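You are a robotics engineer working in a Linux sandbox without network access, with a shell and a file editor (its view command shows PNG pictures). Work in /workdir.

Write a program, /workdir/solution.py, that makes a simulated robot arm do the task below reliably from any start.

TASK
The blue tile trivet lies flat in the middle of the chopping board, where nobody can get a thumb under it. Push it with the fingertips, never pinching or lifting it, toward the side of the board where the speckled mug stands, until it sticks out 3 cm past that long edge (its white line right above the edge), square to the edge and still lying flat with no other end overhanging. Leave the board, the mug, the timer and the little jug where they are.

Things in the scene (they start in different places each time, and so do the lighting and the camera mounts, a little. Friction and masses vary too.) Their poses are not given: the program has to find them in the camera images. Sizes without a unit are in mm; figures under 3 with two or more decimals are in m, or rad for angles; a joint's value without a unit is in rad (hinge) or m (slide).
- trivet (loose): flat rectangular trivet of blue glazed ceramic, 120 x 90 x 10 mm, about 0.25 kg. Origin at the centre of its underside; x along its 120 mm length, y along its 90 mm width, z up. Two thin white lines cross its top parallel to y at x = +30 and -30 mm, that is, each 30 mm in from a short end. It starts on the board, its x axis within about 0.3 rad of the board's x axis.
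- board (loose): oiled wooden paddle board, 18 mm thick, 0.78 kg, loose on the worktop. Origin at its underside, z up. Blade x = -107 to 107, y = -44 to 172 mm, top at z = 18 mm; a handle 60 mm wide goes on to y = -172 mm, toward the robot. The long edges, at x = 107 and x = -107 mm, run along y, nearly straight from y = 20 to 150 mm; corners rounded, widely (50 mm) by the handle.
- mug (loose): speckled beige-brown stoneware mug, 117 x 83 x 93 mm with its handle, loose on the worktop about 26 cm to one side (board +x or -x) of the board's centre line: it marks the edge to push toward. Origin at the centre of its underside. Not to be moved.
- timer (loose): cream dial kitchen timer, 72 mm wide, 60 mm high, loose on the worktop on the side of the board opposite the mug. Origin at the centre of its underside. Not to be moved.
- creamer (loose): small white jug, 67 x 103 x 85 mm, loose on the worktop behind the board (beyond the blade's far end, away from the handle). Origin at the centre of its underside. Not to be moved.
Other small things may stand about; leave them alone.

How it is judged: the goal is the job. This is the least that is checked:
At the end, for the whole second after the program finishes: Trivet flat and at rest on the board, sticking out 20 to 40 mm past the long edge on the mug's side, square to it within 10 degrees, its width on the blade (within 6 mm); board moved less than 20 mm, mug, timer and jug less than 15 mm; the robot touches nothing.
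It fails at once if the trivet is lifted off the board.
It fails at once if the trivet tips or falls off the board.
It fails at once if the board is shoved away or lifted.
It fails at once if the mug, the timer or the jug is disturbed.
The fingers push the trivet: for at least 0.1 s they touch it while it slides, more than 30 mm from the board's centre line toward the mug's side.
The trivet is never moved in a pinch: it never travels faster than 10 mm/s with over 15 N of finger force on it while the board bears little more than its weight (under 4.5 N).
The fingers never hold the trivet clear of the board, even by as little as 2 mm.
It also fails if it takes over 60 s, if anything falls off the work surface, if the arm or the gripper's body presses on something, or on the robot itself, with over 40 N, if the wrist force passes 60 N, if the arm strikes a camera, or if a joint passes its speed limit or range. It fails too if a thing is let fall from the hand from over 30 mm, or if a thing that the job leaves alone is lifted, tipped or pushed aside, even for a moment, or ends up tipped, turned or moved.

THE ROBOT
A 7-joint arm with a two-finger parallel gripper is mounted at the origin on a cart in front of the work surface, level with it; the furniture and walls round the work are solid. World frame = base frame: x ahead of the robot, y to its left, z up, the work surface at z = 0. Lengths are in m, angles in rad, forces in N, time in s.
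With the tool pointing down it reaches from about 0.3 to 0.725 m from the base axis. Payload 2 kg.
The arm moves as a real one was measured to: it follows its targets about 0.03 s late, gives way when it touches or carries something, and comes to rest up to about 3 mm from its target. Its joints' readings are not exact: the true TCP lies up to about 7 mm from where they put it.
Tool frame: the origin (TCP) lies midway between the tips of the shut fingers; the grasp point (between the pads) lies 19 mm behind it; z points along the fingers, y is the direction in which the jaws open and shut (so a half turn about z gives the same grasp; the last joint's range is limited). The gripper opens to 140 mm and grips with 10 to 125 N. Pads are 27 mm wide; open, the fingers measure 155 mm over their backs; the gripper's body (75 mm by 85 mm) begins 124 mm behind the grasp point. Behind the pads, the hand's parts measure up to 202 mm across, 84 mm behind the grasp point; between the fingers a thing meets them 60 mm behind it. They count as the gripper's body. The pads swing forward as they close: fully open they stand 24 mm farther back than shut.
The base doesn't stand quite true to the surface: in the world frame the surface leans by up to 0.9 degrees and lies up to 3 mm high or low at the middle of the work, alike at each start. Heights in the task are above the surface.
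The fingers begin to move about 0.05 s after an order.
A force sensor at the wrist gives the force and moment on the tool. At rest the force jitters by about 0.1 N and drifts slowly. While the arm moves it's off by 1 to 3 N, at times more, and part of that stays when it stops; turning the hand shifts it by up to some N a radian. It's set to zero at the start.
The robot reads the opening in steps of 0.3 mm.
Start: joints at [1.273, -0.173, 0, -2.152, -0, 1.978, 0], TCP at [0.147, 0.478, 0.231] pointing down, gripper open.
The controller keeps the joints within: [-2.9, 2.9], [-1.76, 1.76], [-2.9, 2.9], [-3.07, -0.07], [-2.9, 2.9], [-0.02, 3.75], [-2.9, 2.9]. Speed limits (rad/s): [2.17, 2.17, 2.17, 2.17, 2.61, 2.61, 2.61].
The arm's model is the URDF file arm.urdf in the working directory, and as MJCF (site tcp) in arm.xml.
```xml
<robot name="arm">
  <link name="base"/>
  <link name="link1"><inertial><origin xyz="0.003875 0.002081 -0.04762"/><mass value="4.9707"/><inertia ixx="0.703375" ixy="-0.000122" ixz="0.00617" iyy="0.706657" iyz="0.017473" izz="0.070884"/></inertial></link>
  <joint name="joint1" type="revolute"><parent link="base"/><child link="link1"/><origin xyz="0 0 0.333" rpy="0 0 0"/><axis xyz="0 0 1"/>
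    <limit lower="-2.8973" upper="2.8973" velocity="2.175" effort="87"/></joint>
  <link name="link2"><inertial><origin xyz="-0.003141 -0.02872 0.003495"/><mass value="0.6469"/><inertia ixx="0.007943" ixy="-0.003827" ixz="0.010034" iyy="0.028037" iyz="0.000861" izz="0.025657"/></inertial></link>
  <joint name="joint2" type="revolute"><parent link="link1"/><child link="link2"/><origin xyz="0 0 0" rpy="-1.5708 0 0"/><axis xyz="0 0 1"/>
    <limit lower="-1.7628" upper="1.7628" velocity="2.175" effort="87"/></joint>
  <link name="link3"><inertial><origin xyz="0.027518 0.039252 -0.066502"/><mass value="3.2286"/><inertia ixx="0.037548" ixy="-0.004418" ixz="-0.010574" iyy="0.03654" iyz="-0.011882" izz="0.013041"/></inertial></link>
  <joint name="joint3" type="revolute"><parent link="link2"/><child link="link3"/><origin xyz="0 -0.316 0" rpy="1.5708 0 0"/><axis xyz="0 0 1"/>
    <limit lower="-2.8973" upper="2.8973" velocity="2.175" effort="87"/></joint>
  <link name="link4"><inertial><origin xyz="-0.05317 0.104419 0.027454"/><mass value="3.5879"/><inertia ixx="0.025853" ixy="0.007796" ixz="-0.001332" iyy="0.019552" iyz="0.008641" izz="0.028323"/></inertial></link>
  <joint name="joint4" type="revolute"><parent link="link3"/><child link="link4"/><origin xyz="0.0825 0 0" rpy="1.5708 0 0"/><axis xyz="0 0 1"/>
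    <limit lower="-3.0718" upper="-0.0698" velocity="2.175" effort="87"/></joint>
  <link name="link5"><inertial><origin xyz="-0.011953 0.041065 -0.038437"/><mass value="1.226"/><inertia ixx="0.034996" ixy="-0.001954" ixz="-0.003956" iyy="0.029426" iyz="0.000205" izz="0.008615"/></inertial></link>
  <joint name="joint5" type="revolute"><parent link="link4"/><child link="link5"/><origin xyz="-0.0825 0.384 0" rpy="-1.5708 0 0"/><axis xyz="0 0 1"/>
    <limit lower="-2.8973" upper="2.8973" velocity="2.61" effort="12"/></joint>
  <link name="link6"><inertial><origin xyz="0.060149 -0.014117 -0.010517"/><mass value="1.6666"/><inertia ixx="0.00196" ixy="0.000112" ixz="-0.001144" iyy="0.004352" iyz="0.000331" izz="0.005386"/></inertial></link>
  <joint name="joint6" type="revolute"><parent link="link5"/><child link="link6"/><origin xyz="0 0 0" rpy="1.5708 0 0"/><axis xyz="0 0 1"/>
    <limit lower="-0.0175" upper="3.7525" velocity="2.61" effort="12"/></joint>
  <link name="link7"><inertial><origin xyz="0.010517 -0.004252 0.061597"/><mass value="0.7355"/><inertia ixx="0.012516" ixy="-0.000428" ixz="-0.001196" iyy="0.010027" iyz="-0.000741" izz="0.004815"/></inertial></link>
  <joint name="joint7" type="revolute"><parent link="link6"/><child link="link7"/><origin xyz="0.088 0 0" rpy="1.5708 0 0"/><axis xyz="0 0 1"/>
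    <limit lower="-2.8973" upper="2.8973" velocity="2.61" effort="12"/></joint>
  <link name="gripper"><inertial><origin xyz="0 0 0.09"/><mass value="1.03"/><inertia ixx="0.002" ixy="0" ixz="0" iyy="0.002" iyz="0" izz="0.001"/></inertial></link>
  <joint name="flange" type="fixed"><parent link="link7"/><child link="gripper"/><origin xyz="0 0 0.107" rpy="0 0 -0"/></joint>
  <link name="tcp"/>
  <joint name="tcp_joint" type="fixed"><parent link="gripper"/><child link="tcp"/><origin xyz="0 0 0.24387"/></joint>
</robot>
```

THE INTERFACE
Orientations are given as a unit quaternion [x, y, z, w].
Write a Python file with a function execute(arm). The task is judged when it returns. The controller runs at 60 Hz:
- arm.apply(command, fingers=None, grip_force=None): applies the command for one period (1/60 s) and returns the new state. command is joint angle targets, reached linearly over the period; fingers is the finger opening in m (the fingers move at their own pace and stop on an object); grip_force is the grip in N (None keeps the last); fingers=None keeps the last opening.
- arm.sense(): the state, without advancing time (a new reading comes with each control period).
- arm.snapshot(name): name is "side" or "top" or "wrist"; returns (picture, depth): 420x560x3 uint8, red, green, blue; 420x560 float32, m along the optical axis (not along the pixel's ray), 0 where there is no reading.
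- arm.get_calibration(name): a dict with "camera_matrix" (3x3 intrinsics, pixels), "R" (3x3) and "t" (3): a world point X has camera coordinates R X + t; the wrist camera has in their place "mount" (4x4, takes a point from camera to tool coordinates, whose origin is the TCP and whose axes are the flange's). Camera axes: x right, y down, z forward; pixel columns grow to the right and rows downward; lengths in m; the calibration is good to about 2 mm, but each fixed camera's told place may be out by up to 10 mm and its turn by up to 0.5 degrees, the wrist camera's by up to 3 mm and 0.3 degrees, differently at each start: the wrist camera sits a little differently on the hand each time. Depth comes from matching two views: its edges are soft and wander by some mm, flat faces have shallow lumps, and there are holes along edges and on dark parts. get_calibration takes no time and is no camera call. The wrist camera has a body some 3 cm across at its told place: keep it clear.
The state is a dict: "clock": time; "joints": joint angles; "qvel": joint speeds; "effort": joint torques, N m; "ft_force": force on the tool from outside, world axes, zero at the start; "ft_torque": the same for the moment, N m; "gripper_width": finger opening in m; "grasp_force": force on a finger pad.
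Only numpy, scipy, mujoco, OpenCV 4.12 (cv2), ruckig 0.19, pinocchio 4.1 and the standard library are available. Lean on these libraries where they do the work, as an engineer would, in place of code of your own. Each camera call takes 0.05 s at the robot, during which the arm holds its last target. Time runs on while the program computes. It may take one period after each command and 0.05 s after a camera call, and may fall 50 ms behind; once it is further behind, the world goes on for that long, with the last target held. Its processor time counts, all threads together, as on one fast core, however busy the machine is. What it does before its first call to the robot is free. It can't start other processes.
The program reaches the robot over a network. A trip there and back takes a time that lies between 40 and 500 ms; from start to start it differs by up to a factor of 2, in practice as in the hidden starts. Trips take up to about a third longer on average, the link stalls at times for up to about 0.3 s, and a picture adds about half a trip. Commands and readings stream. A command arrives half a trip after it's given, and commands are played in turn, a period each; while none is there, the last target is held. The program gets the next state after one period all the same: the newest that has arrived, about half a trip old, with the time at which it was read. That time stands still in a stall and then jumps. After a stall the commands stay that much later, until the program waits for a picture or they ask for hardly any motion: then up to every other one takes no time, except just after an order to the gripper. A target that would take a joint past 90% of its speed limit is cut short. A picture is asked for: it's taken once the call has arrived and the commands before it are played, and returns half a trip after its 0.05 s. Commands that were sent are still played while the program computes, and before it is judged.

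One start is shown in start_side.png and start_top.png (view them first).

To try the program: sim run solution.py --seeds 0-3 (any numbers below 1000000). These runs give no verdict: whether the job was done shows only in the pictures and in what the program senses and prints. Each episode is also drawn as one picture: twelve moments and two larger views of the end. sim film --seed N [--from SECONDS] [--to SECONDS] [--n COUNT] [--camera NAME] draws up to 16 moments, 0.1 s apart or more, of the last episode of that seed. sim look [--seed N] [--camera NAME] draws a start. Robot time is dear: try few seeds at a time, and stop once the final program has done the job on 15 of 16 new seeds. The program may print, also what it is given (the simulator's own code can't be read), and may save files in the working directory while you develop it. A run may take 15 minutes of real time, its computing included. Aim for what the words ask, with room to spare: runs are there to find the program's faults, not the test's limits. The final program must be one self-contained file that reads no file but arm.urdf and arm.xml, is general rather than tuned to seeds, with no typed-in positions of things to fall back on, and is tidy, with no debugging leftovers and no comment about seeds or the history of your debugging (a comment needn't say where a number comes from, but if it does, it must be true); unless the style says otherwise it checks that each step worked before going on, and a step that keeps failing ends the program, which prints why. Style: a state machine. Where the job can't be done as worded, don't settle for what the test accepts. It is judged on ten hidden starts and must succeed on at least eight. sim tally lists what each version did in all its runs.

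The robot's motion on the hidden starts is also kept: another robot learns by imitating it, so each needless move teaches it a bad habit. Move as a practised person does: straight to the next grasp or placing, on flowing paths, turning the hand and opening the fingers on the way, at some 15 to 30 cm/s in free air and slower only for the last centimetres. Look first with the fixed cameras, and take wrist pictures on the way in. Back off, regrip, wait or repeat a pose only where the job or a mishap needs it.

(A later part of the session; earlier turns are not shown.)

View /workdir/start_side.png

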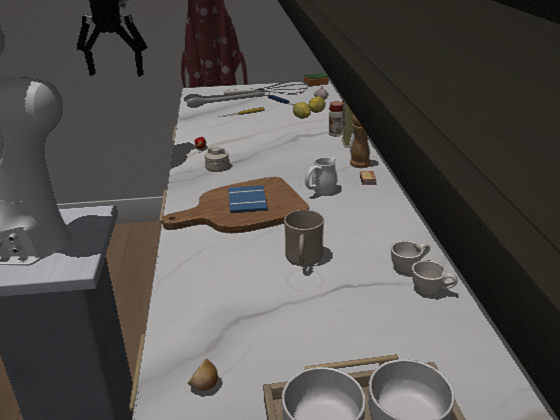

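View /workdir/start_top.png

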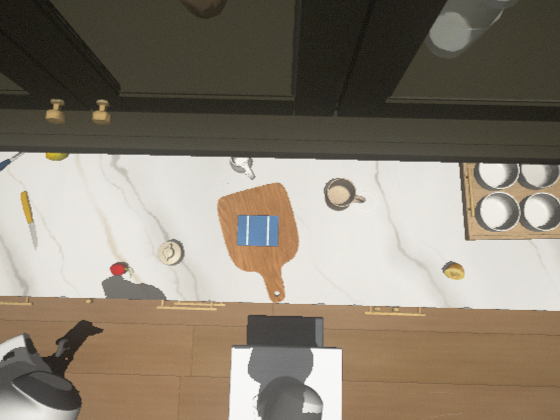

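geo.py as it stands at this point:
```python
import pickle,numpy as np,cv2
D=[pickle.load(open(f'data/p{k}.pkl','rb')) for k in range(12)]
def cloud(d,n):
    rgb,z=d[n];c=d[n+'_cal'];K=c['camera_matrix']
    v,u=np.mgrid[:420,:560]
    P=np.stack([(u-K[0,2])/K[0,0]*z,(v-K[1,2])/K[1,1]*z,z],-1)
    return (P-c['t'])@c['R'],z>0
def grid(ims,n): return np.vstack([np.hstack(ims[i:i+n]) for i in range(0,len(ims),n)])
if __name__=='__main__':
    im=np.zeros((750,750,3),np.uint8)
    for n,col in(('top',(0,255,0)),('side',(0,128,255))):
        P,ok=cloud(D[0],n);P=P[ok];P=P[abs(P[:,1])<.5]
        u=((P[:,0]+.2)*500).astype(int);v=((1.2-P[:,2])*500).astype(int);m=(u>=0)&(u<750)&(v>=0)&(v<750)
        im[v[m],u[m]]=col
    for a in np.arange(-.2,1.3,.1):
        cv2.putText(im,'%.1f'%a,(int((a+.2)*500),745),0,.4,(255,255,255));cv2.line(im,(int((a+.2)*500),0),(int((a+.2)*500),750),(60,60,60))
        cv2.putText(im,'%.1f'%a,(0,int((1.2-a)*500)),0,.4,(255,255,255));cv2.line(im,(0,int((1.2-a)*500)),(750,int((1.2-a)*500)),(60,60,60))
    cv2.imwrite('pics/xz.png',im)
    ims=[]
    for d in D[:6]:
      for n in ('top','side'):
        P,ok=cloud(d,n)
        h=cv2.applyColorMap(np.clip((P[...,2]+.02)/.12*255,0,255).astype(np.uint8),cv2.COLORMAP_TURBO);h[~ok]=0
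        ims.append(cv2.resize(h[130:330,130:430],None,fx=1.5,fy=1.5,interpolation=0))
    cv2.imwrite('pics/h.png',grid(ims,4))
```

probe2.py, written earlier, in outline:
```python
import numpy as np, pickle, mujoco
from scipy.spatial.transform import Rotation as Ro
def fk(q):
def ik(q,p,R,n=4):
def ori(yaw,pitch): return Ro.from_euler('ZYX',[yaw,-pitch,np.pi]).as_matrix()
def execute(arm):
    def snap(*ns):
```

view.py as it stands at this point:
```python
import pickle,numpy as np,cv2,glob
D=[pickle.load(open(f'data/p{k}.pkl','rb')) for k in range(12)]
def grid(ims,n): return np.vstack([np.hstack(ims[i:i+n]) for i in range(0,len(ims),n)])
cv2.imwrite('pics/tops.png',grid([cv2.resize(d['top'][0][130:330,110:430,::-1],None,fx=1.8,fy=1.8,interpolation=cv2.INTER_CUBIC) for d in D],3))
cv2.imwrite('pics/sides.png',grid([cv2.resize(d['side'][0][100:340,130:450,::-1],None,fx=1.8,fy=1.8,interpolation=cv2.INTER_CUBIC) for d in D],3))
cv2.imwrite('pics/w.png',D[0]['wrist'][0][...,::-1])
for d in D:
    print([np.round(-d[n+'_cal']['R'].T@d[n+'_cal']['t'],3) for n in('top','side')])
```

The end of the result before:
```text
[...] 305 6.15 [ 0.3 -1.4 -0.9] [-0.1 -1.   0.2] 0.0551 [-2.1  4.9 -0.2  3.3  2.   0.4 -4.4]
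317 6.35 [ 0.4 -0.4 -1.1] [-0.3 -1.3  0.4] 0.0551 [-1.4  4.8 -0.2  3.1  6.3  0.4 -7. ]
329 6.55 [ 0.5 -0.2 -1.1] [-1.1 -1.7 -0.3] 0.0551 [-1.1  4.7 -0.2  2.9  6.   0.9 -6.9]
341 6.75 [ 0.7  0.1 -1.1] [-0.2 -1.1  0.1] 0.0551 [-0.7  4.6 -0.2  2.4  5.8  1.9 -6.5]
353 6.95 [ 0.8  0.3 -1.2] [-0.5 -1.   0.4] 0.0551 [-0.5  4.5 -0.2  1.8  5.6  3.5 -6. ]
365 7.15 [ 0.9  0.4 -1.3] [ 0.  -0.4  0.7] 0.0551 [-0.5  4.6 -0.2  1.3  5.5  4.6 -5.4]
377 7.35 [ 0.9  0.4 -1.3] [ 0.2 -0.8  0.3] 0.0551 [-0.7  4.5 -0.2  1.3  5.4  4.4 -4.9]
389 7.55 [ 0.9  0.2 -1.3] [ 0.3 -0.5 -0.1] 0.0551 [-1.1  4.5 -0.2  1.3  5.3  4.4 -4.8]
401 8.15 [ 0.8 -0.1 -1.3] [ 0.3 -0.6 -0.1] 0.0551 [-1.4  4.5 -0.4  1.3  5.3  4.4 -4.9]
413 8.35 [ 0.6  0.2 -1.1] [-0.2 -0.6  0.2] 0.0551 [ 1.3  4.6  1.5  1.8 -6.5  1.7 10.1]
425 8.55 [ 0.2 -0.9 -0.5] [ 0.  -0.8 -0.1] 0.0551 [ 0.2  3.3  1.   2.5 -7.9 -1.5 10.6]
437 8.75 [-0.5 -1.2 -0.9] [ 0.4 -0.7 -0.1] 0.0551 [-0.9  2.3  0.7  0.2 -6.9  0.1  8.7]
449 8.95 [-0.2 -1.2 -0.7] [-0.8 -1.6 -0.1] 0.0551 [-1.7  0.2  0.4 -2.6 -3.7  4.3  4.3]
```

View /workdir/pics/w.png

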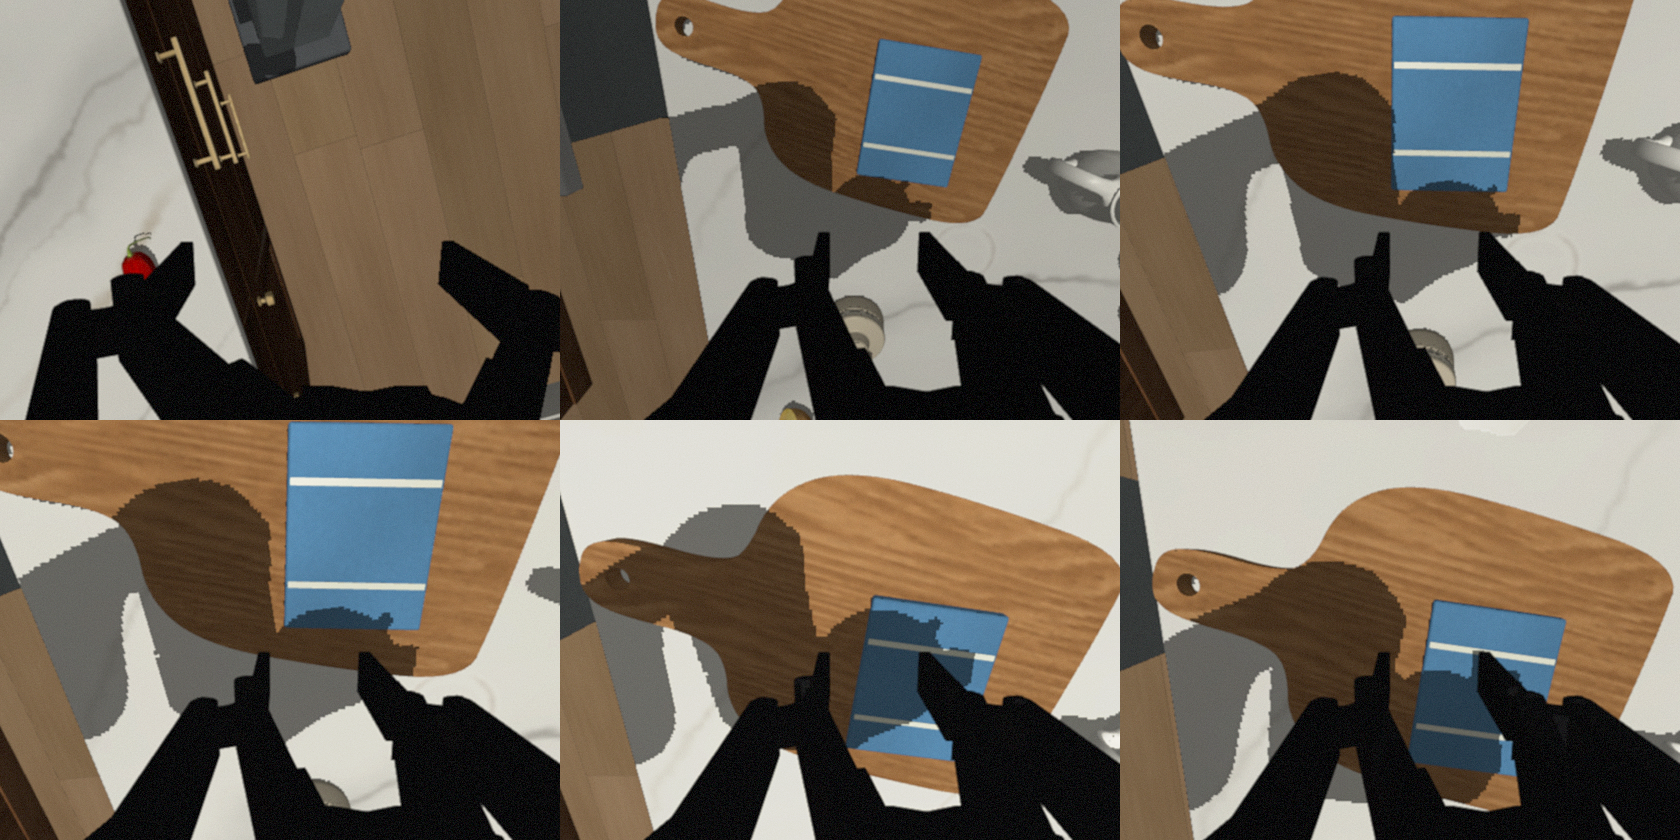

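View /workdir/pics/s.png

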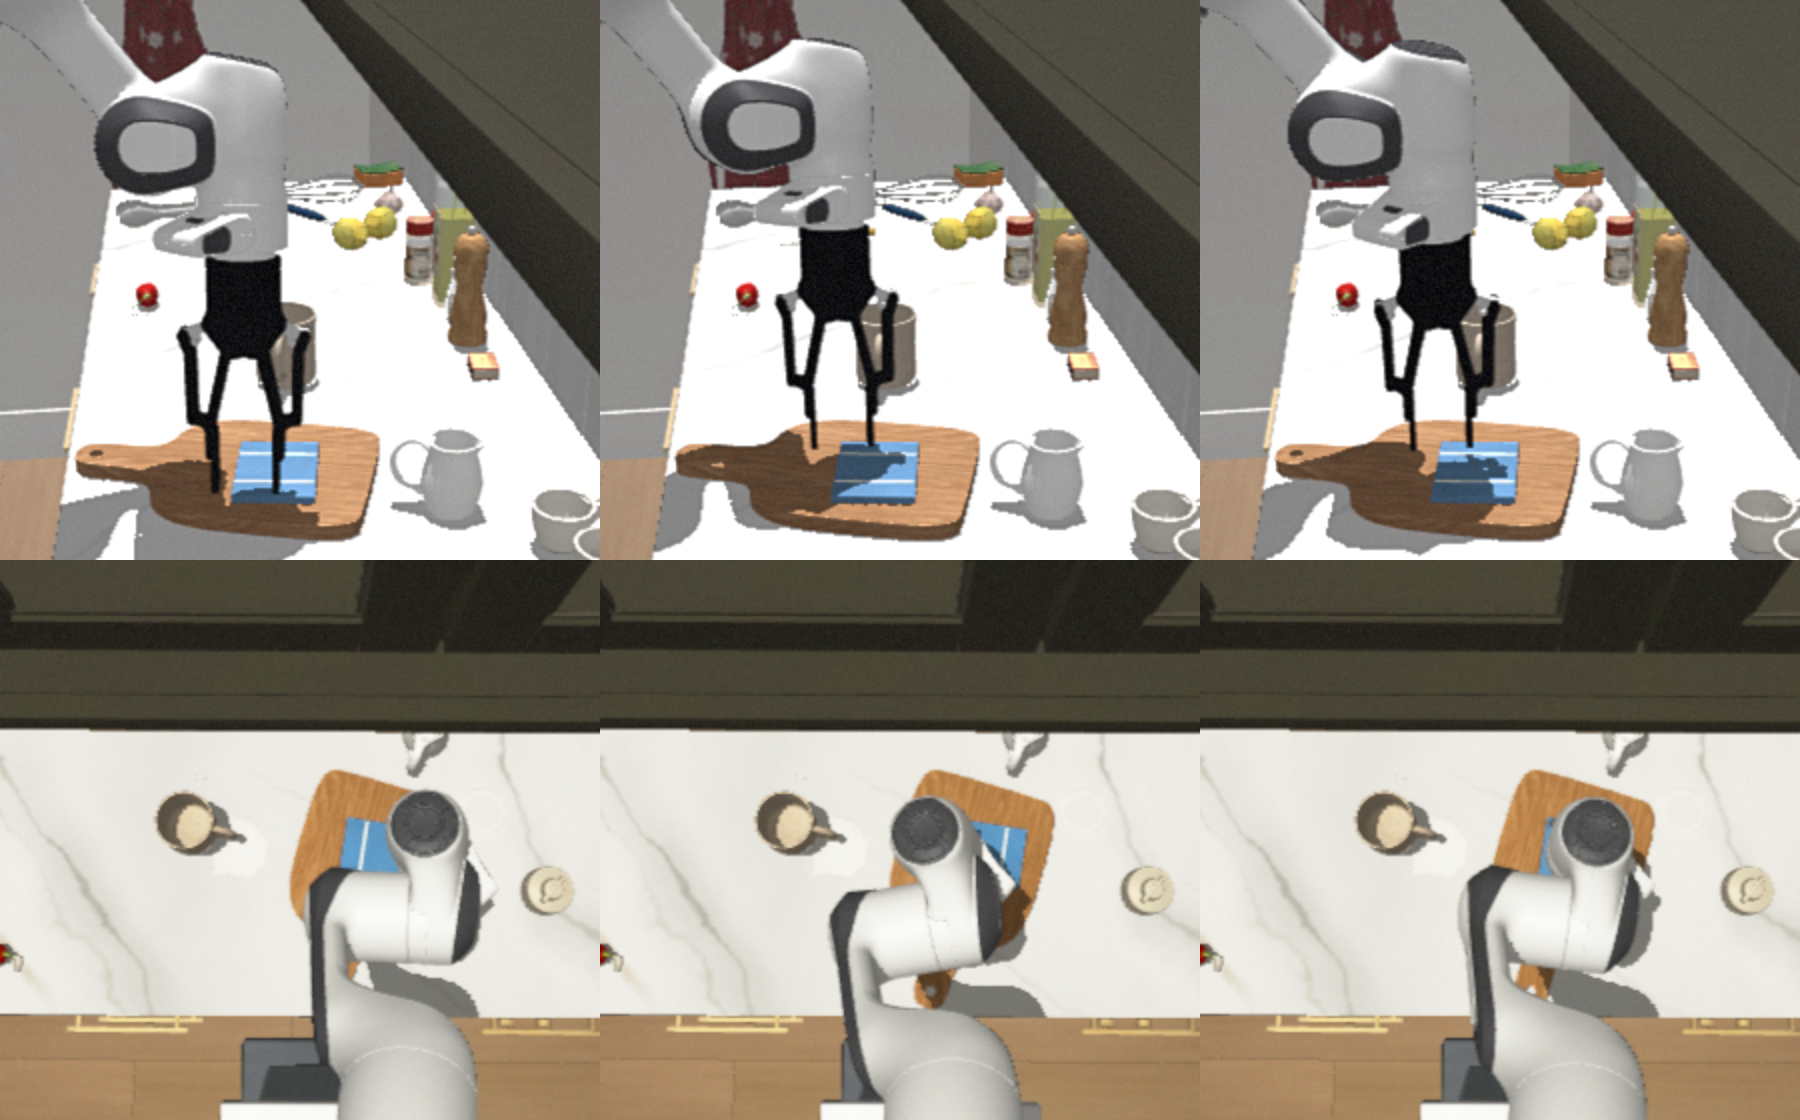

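```bash
cd /workdir; cat > g4.py <<'E'
from geo import *
from probe2 import fk
np.set_printoptions(suppress=True,linewidth=150)
o=pickle.load(open('data/q.pkl','rb'));P=o['pics']
def ray(c,u,v): return -c['R'].T@c['t'], c['R'].T@np.linalg.solve(c['camera_matrix'],[u,v,1])
# cabinet lip by intersecting the two cameras' occlusion planes
res=[]
for d in D:
    g=d['top'][0].astype(float).mean(2);pl=[]
    r=[ray(d['top_cal'],u,100+np.argmax(g[100:200,u]>110)-.5) for u in (130,400)]
    n=np.cross(r[0][1],r[1][1]);pl.append((n,n@r[0][0]))
    g=d['side'][0].astype(float).mean(2)
    r=[ray(d['side_cal'],559-np.argmax(g[v,::-1]>60)+.5,v) for v in (215,330)]
    n=np.cross(r[0][1],r[1][1]);pl.append((n,n@r[0][0]))
    res.append(np.linalg.solve([p[0][[0,2]] for p in pl],[p[1] for p in pl]))
print(np.round(res,3).T,np.median(res,0))
p,R=fk(P[5]['s']['joints']);print('tcp',p)
for (u,v) in [(1470,65),(1455,50),(1400,40),(1473,120),(1436,240),(1413,450),(1470,445)]:
    c,r=ray(o['side_cal'],(u-1200+.5)/2-.5+130,(v+.5)/2-.5);print((c+r*(p[1]-c[1])/r[1]-p).round(4))
K=o['wrist_cal']['camera_matrix'];M=o['wrist_cal']['mount']
for k in range(1,6):
    p,R=fk(P[k]['s']['joints']);Rc=R@M[:3,:3];c=p+R@M[:3,3]
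    d={'w':P[k]['wrist'],'w_cal':dict(camera_matrix=K,R=Rc.T,t=-Rc.T@c)}
    X,ok=cloud(d,'w');hsv=cv2.cvtColor(d['w'][0],cv2.COLOR_RGB2HSV)
    b=(hsv[...,0]>90)&(hsv[...,0]<125)&(hsv[...,1]>70)&(hsv[...,2]>30)
    w=(hsv[...,0]>5)&(hsv[...,0]<25)&(hsv[...,1]>90)&(hsv[...,2]>30)&(X[...,2]>.005)
    for nm,m in(('blue',b),('wood',w)):
        m=(cv2.erode(m.astype(np.uint8),np.ones((13,13)))>0)&ok;Q=X[m]
        A=np.c_[Q[:,:2]-[.516,-.076],np.ones(len(Q))];s=np.linalg.lstsq(A,Q[:,2],rcond=None)[0]
        print(k,nm,len(Q),s.round(4),(A@s-Q[:,2]).std().round(5))
    if k==2:
        h=cv2.applyColorMap(np.clip((X[...,2]+.005)/.04*255,0,255).astype(np.uint8),cv2.COLORMAP_TURBO);h[~ok]=0
z=lambda im,a,b:cv2.resize(im[a:a+42,b:b+56,::-1],None,fx=10,fy=10,interpolation=0)
im=P[2]['wrist'][0]
cv2.imwrite('pics/w.png',grid([h,z(im,220,235),z(im,220,340),z(im,5,260),z(P[3]['wrist'][0],190,390),z(P[5]['wrist'][0],70,280)],3))
for d in D: print(d['wrist_cal']['mount'][:3,3].round(4),d['wrist_cal']['camera_matrix'][[0,0,1],[0,2,2]].round(1))
E
python g4.py
```

View /workdir/pics/w.png

```text
[[0.592 0.591 0.587 0.568 0.571 0.571 0.579 0.584 0.579 0.606 0.58  0.565]
 [0.457 0.465 0.459 0.495 0.476 0.511 0.473 0.459 0.483 0.419 0.473 0.492]] [0.57951498 0.47304909]
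tcp [ 0.4796675  -0.05054913  0.04431523]
[0.0393 0.     0.4042]
[0.0255 0.     0.4185]
[-0.0258  0.      0.4295]
[0.0405 0.     0.3523]
[-0.0013  0.      0.2331]
[-0.0383  0.     -0.0078]
[ 0.0254  0.     -0.0064]
1 blue 6930 [0.0097 0.0084 0.0271] 0.00082
1 wood 35565 [0.0085 0.0088 0.017 ] 0.00086
2 blue 13689 [0.0087 0.0098 0.0282] 0.00076
2 wood 48496 [0.0111 0.0102 0.0181] 0.00077
3 blue 20660 [0.0077 0.0104 0.0271] 0.00071
3 wood 59968 [0.0087 0.0112 0.017 ] 0.00072
4 blue 7834 [0.0092 0.0123 0.0271] 0.00065
4 wood 58308 [0.0084 0.0122 0.017 ] 0.0007
5 blue 8310 [0.0096 0.0096 0.0271] 0.00067
5 wood 53613 [0.0088 0.0098 0.017 ] 0.0007
[-0.0691  0.0195 -0.2236] [365.6 281.9 214.9]
[-0.0691  0.0195 -0.2236] [365.6 281.9 214.9]
[-0.0691  0.0195 -0.2236] [365.6 281.9 214.9]
[-0.0691  0.0195 -0.2236] [365.6 281.9 214.9]
[-0.0691  0.0195 -0.2236] [365.6 281.9 214.9]
[-0.0691  0.0195 -0.2236] [365.6 281.9 214.9]
[-0.0691  0.0195 -0.2236] [365.6 281.9 214.9]
[-0.0691  0.0195 -0.2236] [365.6 281.9 214.9]
[-0.0691  0.0195 -0.2236] [365.6 281.9 214.9]
[-0.0691  0.0195 -0.2236] [365.6 281.9 214.9]
[-0.0691  0.0195 -0.2236] [365.6 281.9 214.9]
[-0.0691  0.0195 -0.2236] [365.6 281.9 214.9]
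```

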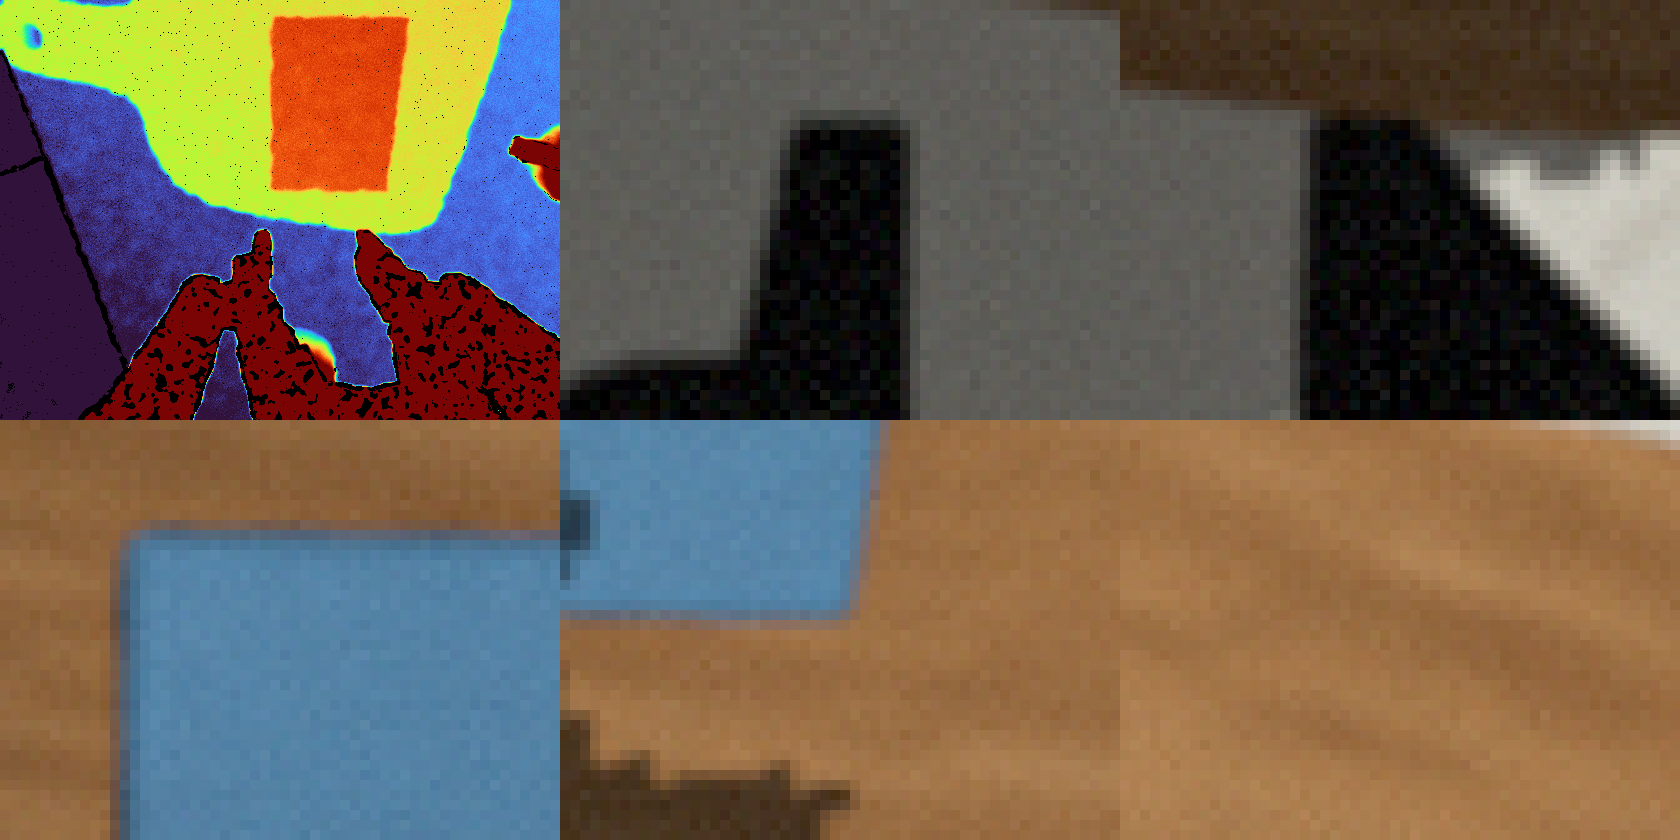

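```bash
cd /workdir; cat > part1.py <<'E'
"""Push the trivet over the long edge of the chopping board, on the mug's side.

Two fingertips, held apart behind the trivet's short end, steer it square and slide it out in
one stroke. The top camera finds the scene; the wrist camera places the fingertips and checks
the result. States: survey -> approach -> aim -> push -> check (-> nudge) -> withdraw -> confirm.
"""
from collections import deque
from dataclasses import dataclass

import cv2
import mujoco
import numpy as np
from scipy.integrate import cumulative_trapezoid
from scipy.interpolate import BSpline
from scipy.ndimage import gaussian_filter1d, map_coordinates
from scipy.optimize import least_squares
from scipy.spatial.transform import Rotation

# The things (m)
TRIVET_HALF = np.array([0.060, 0.045])
TRIVET_THICK = 0.010
BOARD_THICK = 0.018
EDGE_X = 0.107
EDGE_SPAN = (0.020, 0.150)      # straight part of the long edges, in board y
BLADE_END = 0.172
BLADE_MIDDLE = 0.064
MUG_OFFSET = 0.26
MUG_HEIGHT = 0.093
OVERHANG = 0.030

# The hand (m, rad)
OPENING = 0.058
PAD_HALF_WIDTH = 0.0135
PAD_THICK = 0.0075
TIP_SETBACK = 0.003             # of the fingertips behind the TCP, at OPENING
TIP = np.array([-PAD_HALF_WIDTH, 0.0, -TIP_SETBACK])  # midway between the leading pad corners
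HEAD = np.array([0.0, 0.0, -0.385])                   # centre of a ball round the wrist's top
HEAD_RADIUS = 0.05


class StepFailed(Exception):
    """A step did not work; the message says why."""


def rot2(angle):
    c, s = np.cos(angle), np.sin(angle)
    return np.array([[c, -s], [s, c]])


def wrap(angle):
    return (angle + np.pi) % (2 * np.pi) - np.pi


def compose(frame, pose):
    """Planar pose (x, y, yaw) given in `frame`, expressed outside it."""
    return np.r_[frame[:2] + rot2(frame[2]) @ pose[:2], frame[2] + pose[2]]


def relative(frame, pose):
    """Planar pose expressed in `frame`."""
    return np.r_[rot2(-frame[2]) @ (pose[:2] - frame[:2]), wrap(pose[2] - frame[2])]


# ---------------------------------------------------------------------------- seeing

@dataclass
class Plane:
    """The nearly level plane z = a x + b y + c."""
    coef: np.ndarray

    @classmethod
    def fit(cls, points):
        if len(points) < 200:
            raise StepFailed("too few depth readings to find a surface")
        points = points[::max(1, len(points) // 3000)]
        terms = np.c_[points[:, :2], np.ones(len(points))]
        error = points[:, 2] - np.median(points[:, 2])
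        for _ in range(4):
            keep = np.abs(error) <= 3.5 * np.median(np.abs(error))
            coef = np.linalg.lstsq(terms[keep], points[keep, 2], rcond=None)[0]
            error = points[:, 2] - terms @ coef
        return cls(coef)

    def z(self, xy):
        return xy[..., :2] @ self.coef[:2] + self.coef[2]

    def raised(self, height):
        return Plane(self.coef + [0, 0, height])


class View:
    """A colour and depth picture, with the place and turn of its camera in the world."""

    def __init__(self, picture, depth, intrinsics, turn, centre):
        self.picture, self.depth = picture, depth
        self.intrinsics, self.turn, self.centre = intrinsics, turn, centre
        hsv = cv2.cvtColor(picture, cv2.COLOR_RGB2HSV)
        self.blue = cv2.inRange(hsv, (90, 60, 25), (125, 255, 255))
        self.wood = cv2.inRange(hsv, (5, 95, 25), (24, 255, 255))

    def rays(self, u, v):
        """World directions of pixels, scaled to unit depth."""
        pixels = np.stack([u, v, np.ones(np.shape(u))], axis=-1)
        return pixels @ (self.turn @ np.linalg.inv(self.intrinsics)).T

    def points(self, mask=True, stride=1):
        """World points of the masked pixels that have a depth."""
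        v, u = np.nonzero(((self.depth > 0) & (np.asarray(mask) > 0))[::stride, ::stride])
        v, u = v * stride, u * stride
        return self.centre + self.rays(u, v) * self.depth[v, u, None]

    def on_plane(self, u, v, plane):
        """World xy at which the pixels' rays meet a plane."""
        rays = self.rays(u, v)
        reach = (plane.z(self.centre) - self.centre[2]) / (rays[:, 2] - rays[:, :2] @ plane.coef[:2])
        return self.centre[:2] + rays[:, :2] * reach[:, None]

    def sample(self, points):
        """Colours at world points; NaN outside the picture."""
        pixels = (points - self.centre) @ self.turn @ self.intrinsics.T
        where = [pixels[..., 1] / pixels[..., 2], pixels[..., 0] / pixels[..., 2]]
        return np.stack([map_coordinates(self.picture[..., k], where, float, order=1, cval=np.nan)
                         for k in range(3)], axis=-1)


def edge(start, end, normal, count=24):
    """Rows (x, y, outward normal) along a straight edge."""
    return np.c_[np.linspace(start, end, count), np.tile(normal, (count, 1))]


def trivet_outline():
    x, y = TRIVET_HALF
    return np.vstack([edge((s * x, 0.006 - y), (s * x, y - 0.006), (s, 0)) for s in (1, -1)]
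                     + [edge((0.006 - x, s * y), (x - 0.006, s * y), (0, s)) for s in (1, -1)])


def board_outline():
    near, far = EDGE_SPAN
    return np.vstack([edge((s * EDGE_X, near), (s * EDGE_X, far - 0.01), (s, 0), 40) for s in (1, -1)]
                     + [edge((-0.07, BLADE_END), (0.07, BLADE_END), (0, 1))])


def trace_outline(view, outline, pose, top, thickness, blue, reach):
    """Where the edges of a blue or wooden slab near `pose` are seen: (model rows, world xy)."""
    turn = rot2(pose[2])
    at, normal = pose[:2] + outline[:, :2] @ turn.T, outline[:, 2:] @ turn.T
    # Where a side face shows, the slab's silhouette is that face's lower edge.
    side_shows = np.sum((view.centre[:2] - at) * normal, axis=1) > 0
    steps = np.linspace(-reach, reach, 49)
    xy = at[:, None] + steps[:, None] * normal[:, None]
    colour = view.sample(np.dstack([xy, top.z(xy) - thickness * side_shows[:, None]]))
    # Blue against red as a ratio is hardly changed by shadows.
    tint = (colour[..., 2] - colour[..., 0]) / (colour[..., 2] + colour[..., 0] + 1)
    tint = tint if blue else -tint
    inside, outside = tint[:, :6].mean(axis=1), tint[:, -6:].mean(axis=1)
    share = (tint - outside[:, None]) / np.maximum(inside - outside, 1e-3)[:, None]
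    found = steps[0] + np.trapezoid(np.clip(2 * share - 0.5, 0, 1), steps, axis=1)
    good = (inside > 0.12) & (outside < 0.12) & (inside - outside > 0.15) & (colour.max(axis=2).min(axis=1) > 20)
    return outline[good], (at + found[:, None] * normal)[good]


def fit_outline(view, outline, pose, top, thickness, blue, reaches):
    """Refine a slab's planar pose on its edges, searching over each of `reaches` in turn."""
    name = "trivet" if blue else "board"
    for reach in reaches:
        model, seen = trace_outline(view, outline, pose, top, thickness, blue, reach)
        if np.abs(model[:, 2:]).sum(axis=0).min() < 8:
            raise StepFailed(f"too little of the {name}'s outline shows")

        def misfit(p):
            return np.sum(((seen - p[:2]) @ rot2(p[2]) - model[:, :2]) * model[:, 2:], axis=1)

        fit = least_squares(misfit, pose, loss="soft_l1", f_scale=0.002, max_nfev=8)
        pose = fit.x
    if np.median(np.abs(fit.fun)) > 0.004:
        raise StepFailed(f"what was taken for the {name} has the wrong shape")
    return pose


def blobs(mask, closing):
    """Outer contours of a mask, each as pixel columns and rows."""
    mask = cv2.morphologyEx(mask, cv2.MORPH_CLOSE, np.ones((closing, closing), np.uint8))
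    contours = cv2.findContours(mask, cv2.RETR_EXTERNAL, cv2.CHAIN_APPROX_NONE)[0]
    return [c[:, 0].T for c in contours if cv2.contourArea(c) > 300]


def find_trivet(view, board_top, heading, closing, reaches):
    """The trivet's planar pose, its x axis taken the way nearer to `heading`."""
    top = board_top.raised(TRIVET_THICK)
    candidates = []
    for u, v in blobs(view.blue, closing):
        centre, size, angle = cv2.minAreaRect(view.on_plane(u, v, top).astype(np.float32))
        yaw = np.radians(angle if size[0] > size[1] else angle + 90)
        yaw = heading + wrap(2 * (yaw - heading)) / 2
        candidates.append((np.abs(np.sort(size)[::-1] - 2 * TRIVET_HALF).max(), *centre, yaw))
    if not candidates or min(candidates)[0] > 0.02:
        raise StepFailed("no blue tile of the trivet's size is in view")
    return fit_outline(view, trivet_outline(), np.array(min(candidates)[1:]), top, TRIVET_THICK, True, reaches)


def find_board(view, worktop, trivet):
    """The planar pose of the board under the trivet, from the top camera."""
    top = worktop.raised(BOARD_THICK)
    v, u = np.nonzero(((view.wood | view.blue) > 0) & (view.depth > 0))
    points = view.centre + view.rays(u, v) * view.depth[v, u, None]
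    keep = np.abs(points[:, 2] - top.z(points)) < 0.025
    mask = np.zeros_like(view.wood)
    mask[v[keep], u[keep]] = 255
    for u, v in blobs(mask, 5):
        rim = view.on_plane(u, v, top).astype(np.float32)
        if cv2.pointPolygonTest(rim, tuple(trivet[:2]), False) > 0:
            break
    else:
        raise StepFailed("there is no board under the trivet")
    moments = cv2.moments(rim)
    centroid = np.array([moments["m10"], moments["m01"]]) / moments["m00"]
    distance = np.linalg.norm(rim - centroid, axis=1)
    along = centroid - rim[distance > distance.max() - 0.02].mean(axis=0)  # from the handle's end
    pose = np.r_[centroid, np.arctan2(along[1], along[0]) - np.pi / 2]
    far_end = np.percentile(((rim - centroid) @ rot2(pose[2]))[:, 1], 95)
    pose = compose(pose, np.array([0, far_end - BLADE_END, 0]))
    return fit_outline(view, board_outline(), pose, top, BOARD_THICK, False, (0.016, 0.010))


def find_mug_side(points, worktop, board):
    """+1 or -1: the side of the board, along its x, on which the mug stands.

    The mug is hollow and tall; the timer opposite is solid and low."""
    local = (points[:, :2] - board[:2]) @ rot2(board[2])
    height = points[:, 2] - worktop.z(points)
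    tops = []
    for side in (1, -1):
        there = ((np.abs(side * local[:, 0] - MUG_OFFSET) < 0.08) & (np.abs(local[:, 1] - BLADE_MIDDLE) < 0.14)
                 & (height > 0.025) & (height < MUG_HEIGHT + 0.02))
        tops.append(np.percentile(height[there], 90) if there.sum() > 40 else 0.0)
    if max(tops) < 0.07 or abs(tops[0] - tops[1]) < 0.012:
        raise StepFailed("cannot tell on which side of the board the mug stands")
    return 1 if tops[0] > tops[1] else -1


def find_cabinet_front(points, board):
    """World x of the front of whatever hangs over the board, at the height of the wrist."""
    over = ((points[:, 2] > 0.40) & (points[:, 2] < 0.65)
            & (points[:, 0] > board[0] - 0.08) & (np.abs(points[:, 1] - board[1]) < 0.25))
    return np.percentile(points[over, 0], 2) if over.sum() > 50 else np.inf


def dark_length(strip):
    """Length in pixels of the dark start of each row of a strip, averaged robustly."""
    dark = np.median(strip[:, :2])
    lengths = []
    for row in strip:
        k = np.argmax(row > dark + 15)
        if 0 < k < len(row) - 2:
            lengths.append(k - 1 + np.clip((row[k + 2] - row[k - 1:k + 2]) / (row[k + 2] - dark), 0, 1).sum())
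    if len(lengths) < len(strip) / 2:
        raise StepFailed("the fingertips do not show in the wrist picture")
    return np.mean(np.percentile(lengths, [25, 40, 60, 75]))


def mount_shift(picture, calibration, opening):
    """The error in the wrist camera's told place, from where it sees the two pad corners."""
    intrinsics, mount = calibration["camera_matrix"], calibration["mount"]
    grey = picture.mean(axis=2)
    rays = []
    for side in (1, -1):
        corner = mount[:3, :3].T @ (TIP + [0, side * opening / 2, 0] - mount[:3, 3])
        u0, v0 = np.round(intrinsics @ corner / corner[2])[:2].astype(int)
        # A window in which the pad comes in from the left and from below, whichever pad it is.
        window = grey[v0 - 14:v0 + 34, u0 - 14:u0 + 15][:, ::side]
        row = int(np.argmax((window < 18).sum(axis=1) >= 4))
        if not 3 <= row <= 28:
            raise StepFailed("the fingertips do not show in the wrist picture")
        column = int(np.flatnonzero(window[row + 6] < 18).max(initial=0))
        if column < 6:
            raise StepFailed("the fingertips do not show in the wrist picture")
        u = column - 3.5 + dark_length(window[row + 2:row + 16, column - 3:])
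        v = row + 4.5 - dark_length(window[row + 4::-1, max(0, column - 7):column - 1].T)
        rays.append(mount[:3, :3] @ np.linalg.solve(intrinsics, [u0 + side * (u - 14), v0 - 14 + v, 1]))
    left, right = (ray / ray[2] for ray in rays)
    shift = TIP - mount[:3, 3] - (left + right) / 2 * opening / (left[1] - right[1])
    return shift
E
cat > t1.py <<'E'
from part1 import *
import pickle,time
from probe2 import fk
np.set_printoptions(suppress=True,linewidth=170,precision=4)
def fixed(d,n):
    c=d[n+'_cal'];return View(*d[n],c['camera_matrix'],c['R'].T,-c['R'].T@c['t'])
for k in range(12):
    d=pickle.load(open(f'data/p{k}.pkl','rb'));t0=time.time()
    v=fixed(d,'top');P=v.points(stride=2)
    w=Plane.fit(P[(abs(P[:,2])<.035)&(P[:,0]>.3)&(P[:,0]<.75)&(abs(P[:,1])<.5)])
    t=find_trivet(v,w.raised(.018),-np.pi/2,7,(.01,.008));b=find_board(v,w,t)
    S=fixed(d,'side').points(stride=1)
    s=find_mug_side(v.points(),w,b);t1=time.time()-t0
    f=compose(b,np.array([0,0,0]));r=relative(b,t)
    tops=[]
    for points in (v.points(),S):
      local=(points[:,:2]-b[:2])@rot2(b[2]);h=points[:,2]-w.z(points)
      for side in (s,-s):
        th=(abs(side*local[:,0]-.26)<.08)&(abs(local[:,1]-.064)<.14)&(h>.025)&(h<.113);tops.append(np.percentile(h[th],90))
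      if points is not S: th=(abs(s*local[:,0]-.26)<.08)&(abs(local[:,1]-.064)<.2)&(h>.025)&(h<.113);mg=local[th].mean(0)
    print(k,w.coef,'board',b,'side',s,'rel',r*[s,1,s],'tops',np.array(tops).round(3),mg.round(2),round(find_cabinet_front(P,b),3),round(t1,3))
    if k==0: b0,t0_=b,t;r0=r
o=pickle.load(open('data/q.pkl','rb'));C=o['wrist_cal'];M=C['mount']
for k in range(1,6):
    p=o['pics'][k];a,R=fk(p['s']['joints']);t0=time.time()
    sh=mount_shift(p['wrist'][0],C,p['s']['gripper_width'])
    v=View(*p['wrist'],C['camera_matrix'],R@M[:3,:3],a+R@M[:3,3])
    P=v.points(cv2.erode(v.wood,np.ones((9,9))),3);top=Plane.fit(P[abs(P[:,2]-.018)<.02])
    try:
        t=find_trivet(v,top,-np.pi/2,17,(.008,.004));t1=time.time()-t0
        b=compose(t,relative(r0,np.zeros(3)))
        m,s=trace_outline(v,trivet_outline(),t,top.raised(.01),.01,True,.004)
        e=np.sum(((s-t[:2])@rot2(t[2])-m[:,:2])*m[:,2:],1)
        print(k,sh*1e3,t,top.coef,round(t1,3),[np.median(e[(m[:,2:]==n).all(1)]*1e3).round(2).item() for n in([1,0],[-1,0],[0,1],[0,-1])])
        ol=np.vstack([edge((s*.107,-.01),(s*.107,.16),(s,0),18) for s in(1,-1)])
        m,s=trace_outline(v,ol,b,top,.018,False,.012);print((((s-b[:2])@rot2(b[2]))*1e3).round(1).T)
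    except StepFailed as e: print(k,sh*1e3,e)
E
OMP_NUM_THREADS=1 python t1.py
```

```text
Traceback (most recent call last):
  File "/workdir/t1.py", line 13, in <module>
    s=find_mug_side(v.points(),w,b);t1=time.time()-t0
  File "/workdir/part1.py", line 237, in find_mug_side
    raise StepFailed("cannot tell on which side of the board the mug stands")
part1.StepFailed: cannot tell on which side of the board the mug stands
```

```bash
cd /workdir; sed -i 's/s=find_mug_side(v.points(),w,b)/sw=Plane.fit(S[(abs(S[:,2])<.035)\&(S[:,0]>.3)\&(S[:,0]<.75)\&(abs(S[:,1])<.5)]);s=find_mug_side(S,sw,b)/; s/h=points\[:,2\]-w.z(points)/h=points[:,2]-(sw if points is S else w).z(points)/' t1.py; OMP_NUM_THREADS=1 python t1.py
```

```text
0 [0.003  0.0129 0.0009] board [ 0.4555 -0.0407 -1.8672] side -1 rel [-0.0155  0.0687 -0.1371] tops [0.061 0.056 0.078 0.052] [-0.27  0.03] 0.583 0.051
1 [ 0.0098  0.0147 -0.0081] board [ 0.4468 -0.0346 -1.818 ] side -1 rel [-0.0052  0.0628  0.2668] tops [0.061 0.054 0.083 0.054] [-0.28  0.07] 0.586 0.035
2 [0.0016 0.006  0.0044] board [ 0.4315 -0.0552 -1.5226] side 1 rel [-0.02    0.0554 -0.202 ] tops [0.065 0.056 0.08  0.05 ] [0.29 0.04] 0.579 0.035
3 [ 0.0003  0.0178 -0.0049] board [ 0.4399  0.0932 -1.3017] side 1 rel [-0.0088  0.0549 -0.0546] tops [0.062 0.054 0.08  0.051] [0.28 0.03] 0.571 0.032
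4 [-0.004  0.011 -0.003] board [ 0.453   0.0059 -1.8301] side 1 rel [ 0.0056  0.054  -0.1942] tops [0.063 0.057 0.079 0.054] [0.29 0.06] 0.57 0.033
5 [ 0.0067  0.0072 -0.0068] board [ 0.4489 -0.0321 -1.6422] side -1 rel [-0.0245  0.0602  0.1023] tops [0.066 0.056 0.077 0.053] [-0.29  0.12] 0.577 0.028
6 [ 0.0031  0.0125 -0.0088] board [ 0.4562  0.0558 -1.7064] side -1 rel [0.0218 0.054  0.2721] tops [0.064 0.053 0.078 0.052] [-0.27  0.08] 0.578 0.027
7 [ 0.0102  0.013  -0.0085] board [ 0.4535  0.0713 -1.7317] side 1 rel [-0.0098  0.0675  0.1932] tops [0.06  0.057 0.08  0.045] [0.28 0.05] 0.578 0.033
8 [ 0.0032  0.0132 -0.0011] board [ 0.44    0.083  -1.4008] side 1 rel [ 0.0187  0.054  -0.0756] tops [0.065 0.056 0.081 0.043] [0.26 0.05] 0.579 0.031
9 [ 0.0026  0.0095 -0.0017] board [ 0.4694 -0.0342 -1.4101] side -1 rel [-0.011   0.0688 -0.2524] tops [0.061 0.052 0.084 0.052] [-0.28  0.09] 0.588 0.033
10 [ 0.0019  0.0186 -0.0061] board [ 0.4621 -0.048  -1.7848] side 1 rel [0.0011 0.0467 0.2031] tops [0.065 0.054 0.08  0.051] [0.28 0.08] 0.58 0.031
11 [-0.0029  0.0114 -0.0029] board [ 0.4215 -0.0013 -1.8529] side 1 rel [-0.0175  0.0687 -0.2207] tops [0.066 0.056 0.081 0.049] [0.3  0.07] 0.568 0.032
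1 [-0.8293  0.3714  1.4382] [ 0.5172 -0.0743 -1.7123] [0.0087 0.0089 0.0132] 0.014 [-0.24, -0.16, -0.48, -0.5]
[[103.3 104.7 106.5 106.8 107.4 108.  108.2 108.4 108.4 108.4 108.3 107.8 107.8 107.  106.8 105.6 103.1  99. ]
 [-10.    0.   10.   20.   30.   40.   50.   60.   70.   80.   90.  100.  110.  120.  130.  140.  150.  160. ]]
2 [-0.8955  0.3405  0.5729] [ 0.5178 -0.074  -1.7142] [0.0112 0.0102 0.0131] 0.013 [-0.34, -0.33, -0.28, -0.28]
[[103.7 105.2 106.5 106.9 107.6 108.2 108.  108.5 108.3 108.3 108.2 108.1 107.8 105.  103.5  99.2]
 [-10.    0.   10.   20.   30.   40.   50.   60.   70.   80.   90.  100.  110.  140.  150.  160. ]]
3 [-0.973   0.3298  0.3373] [ 0.5168 -0.0732 -1.7133] [0.0086 0.0112 0.0134] 0.013 [0.01, nan, -0.39, -0.43]
[[104.1 105.9 107.  108.2 108.5 108.7 108.9 109.  108.9 106.9 106.3 104.1 100. ]
 [-10.   -0.   10.   30.   40.   50.   60.   70.   80.  130.  140.  150.  160. ]]
4 [-1.0693  0.388   0.2235] too little of the trivet's outline shows
5 [-1.201   0.4317 -0.0678] no blue tile of the trivet's size is in view
numpy/_core/fromnumeric.py:3860: RuntimeWarning: Mean of empty slice.
  return _methods._mean(a, axis=axis, dtype=dtype,
numpy/_core/_methods.py:144: RuntimeWarning: invalid value encountered in scalar divide
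  ret = ret.dtype.type(ret / rcount)
```

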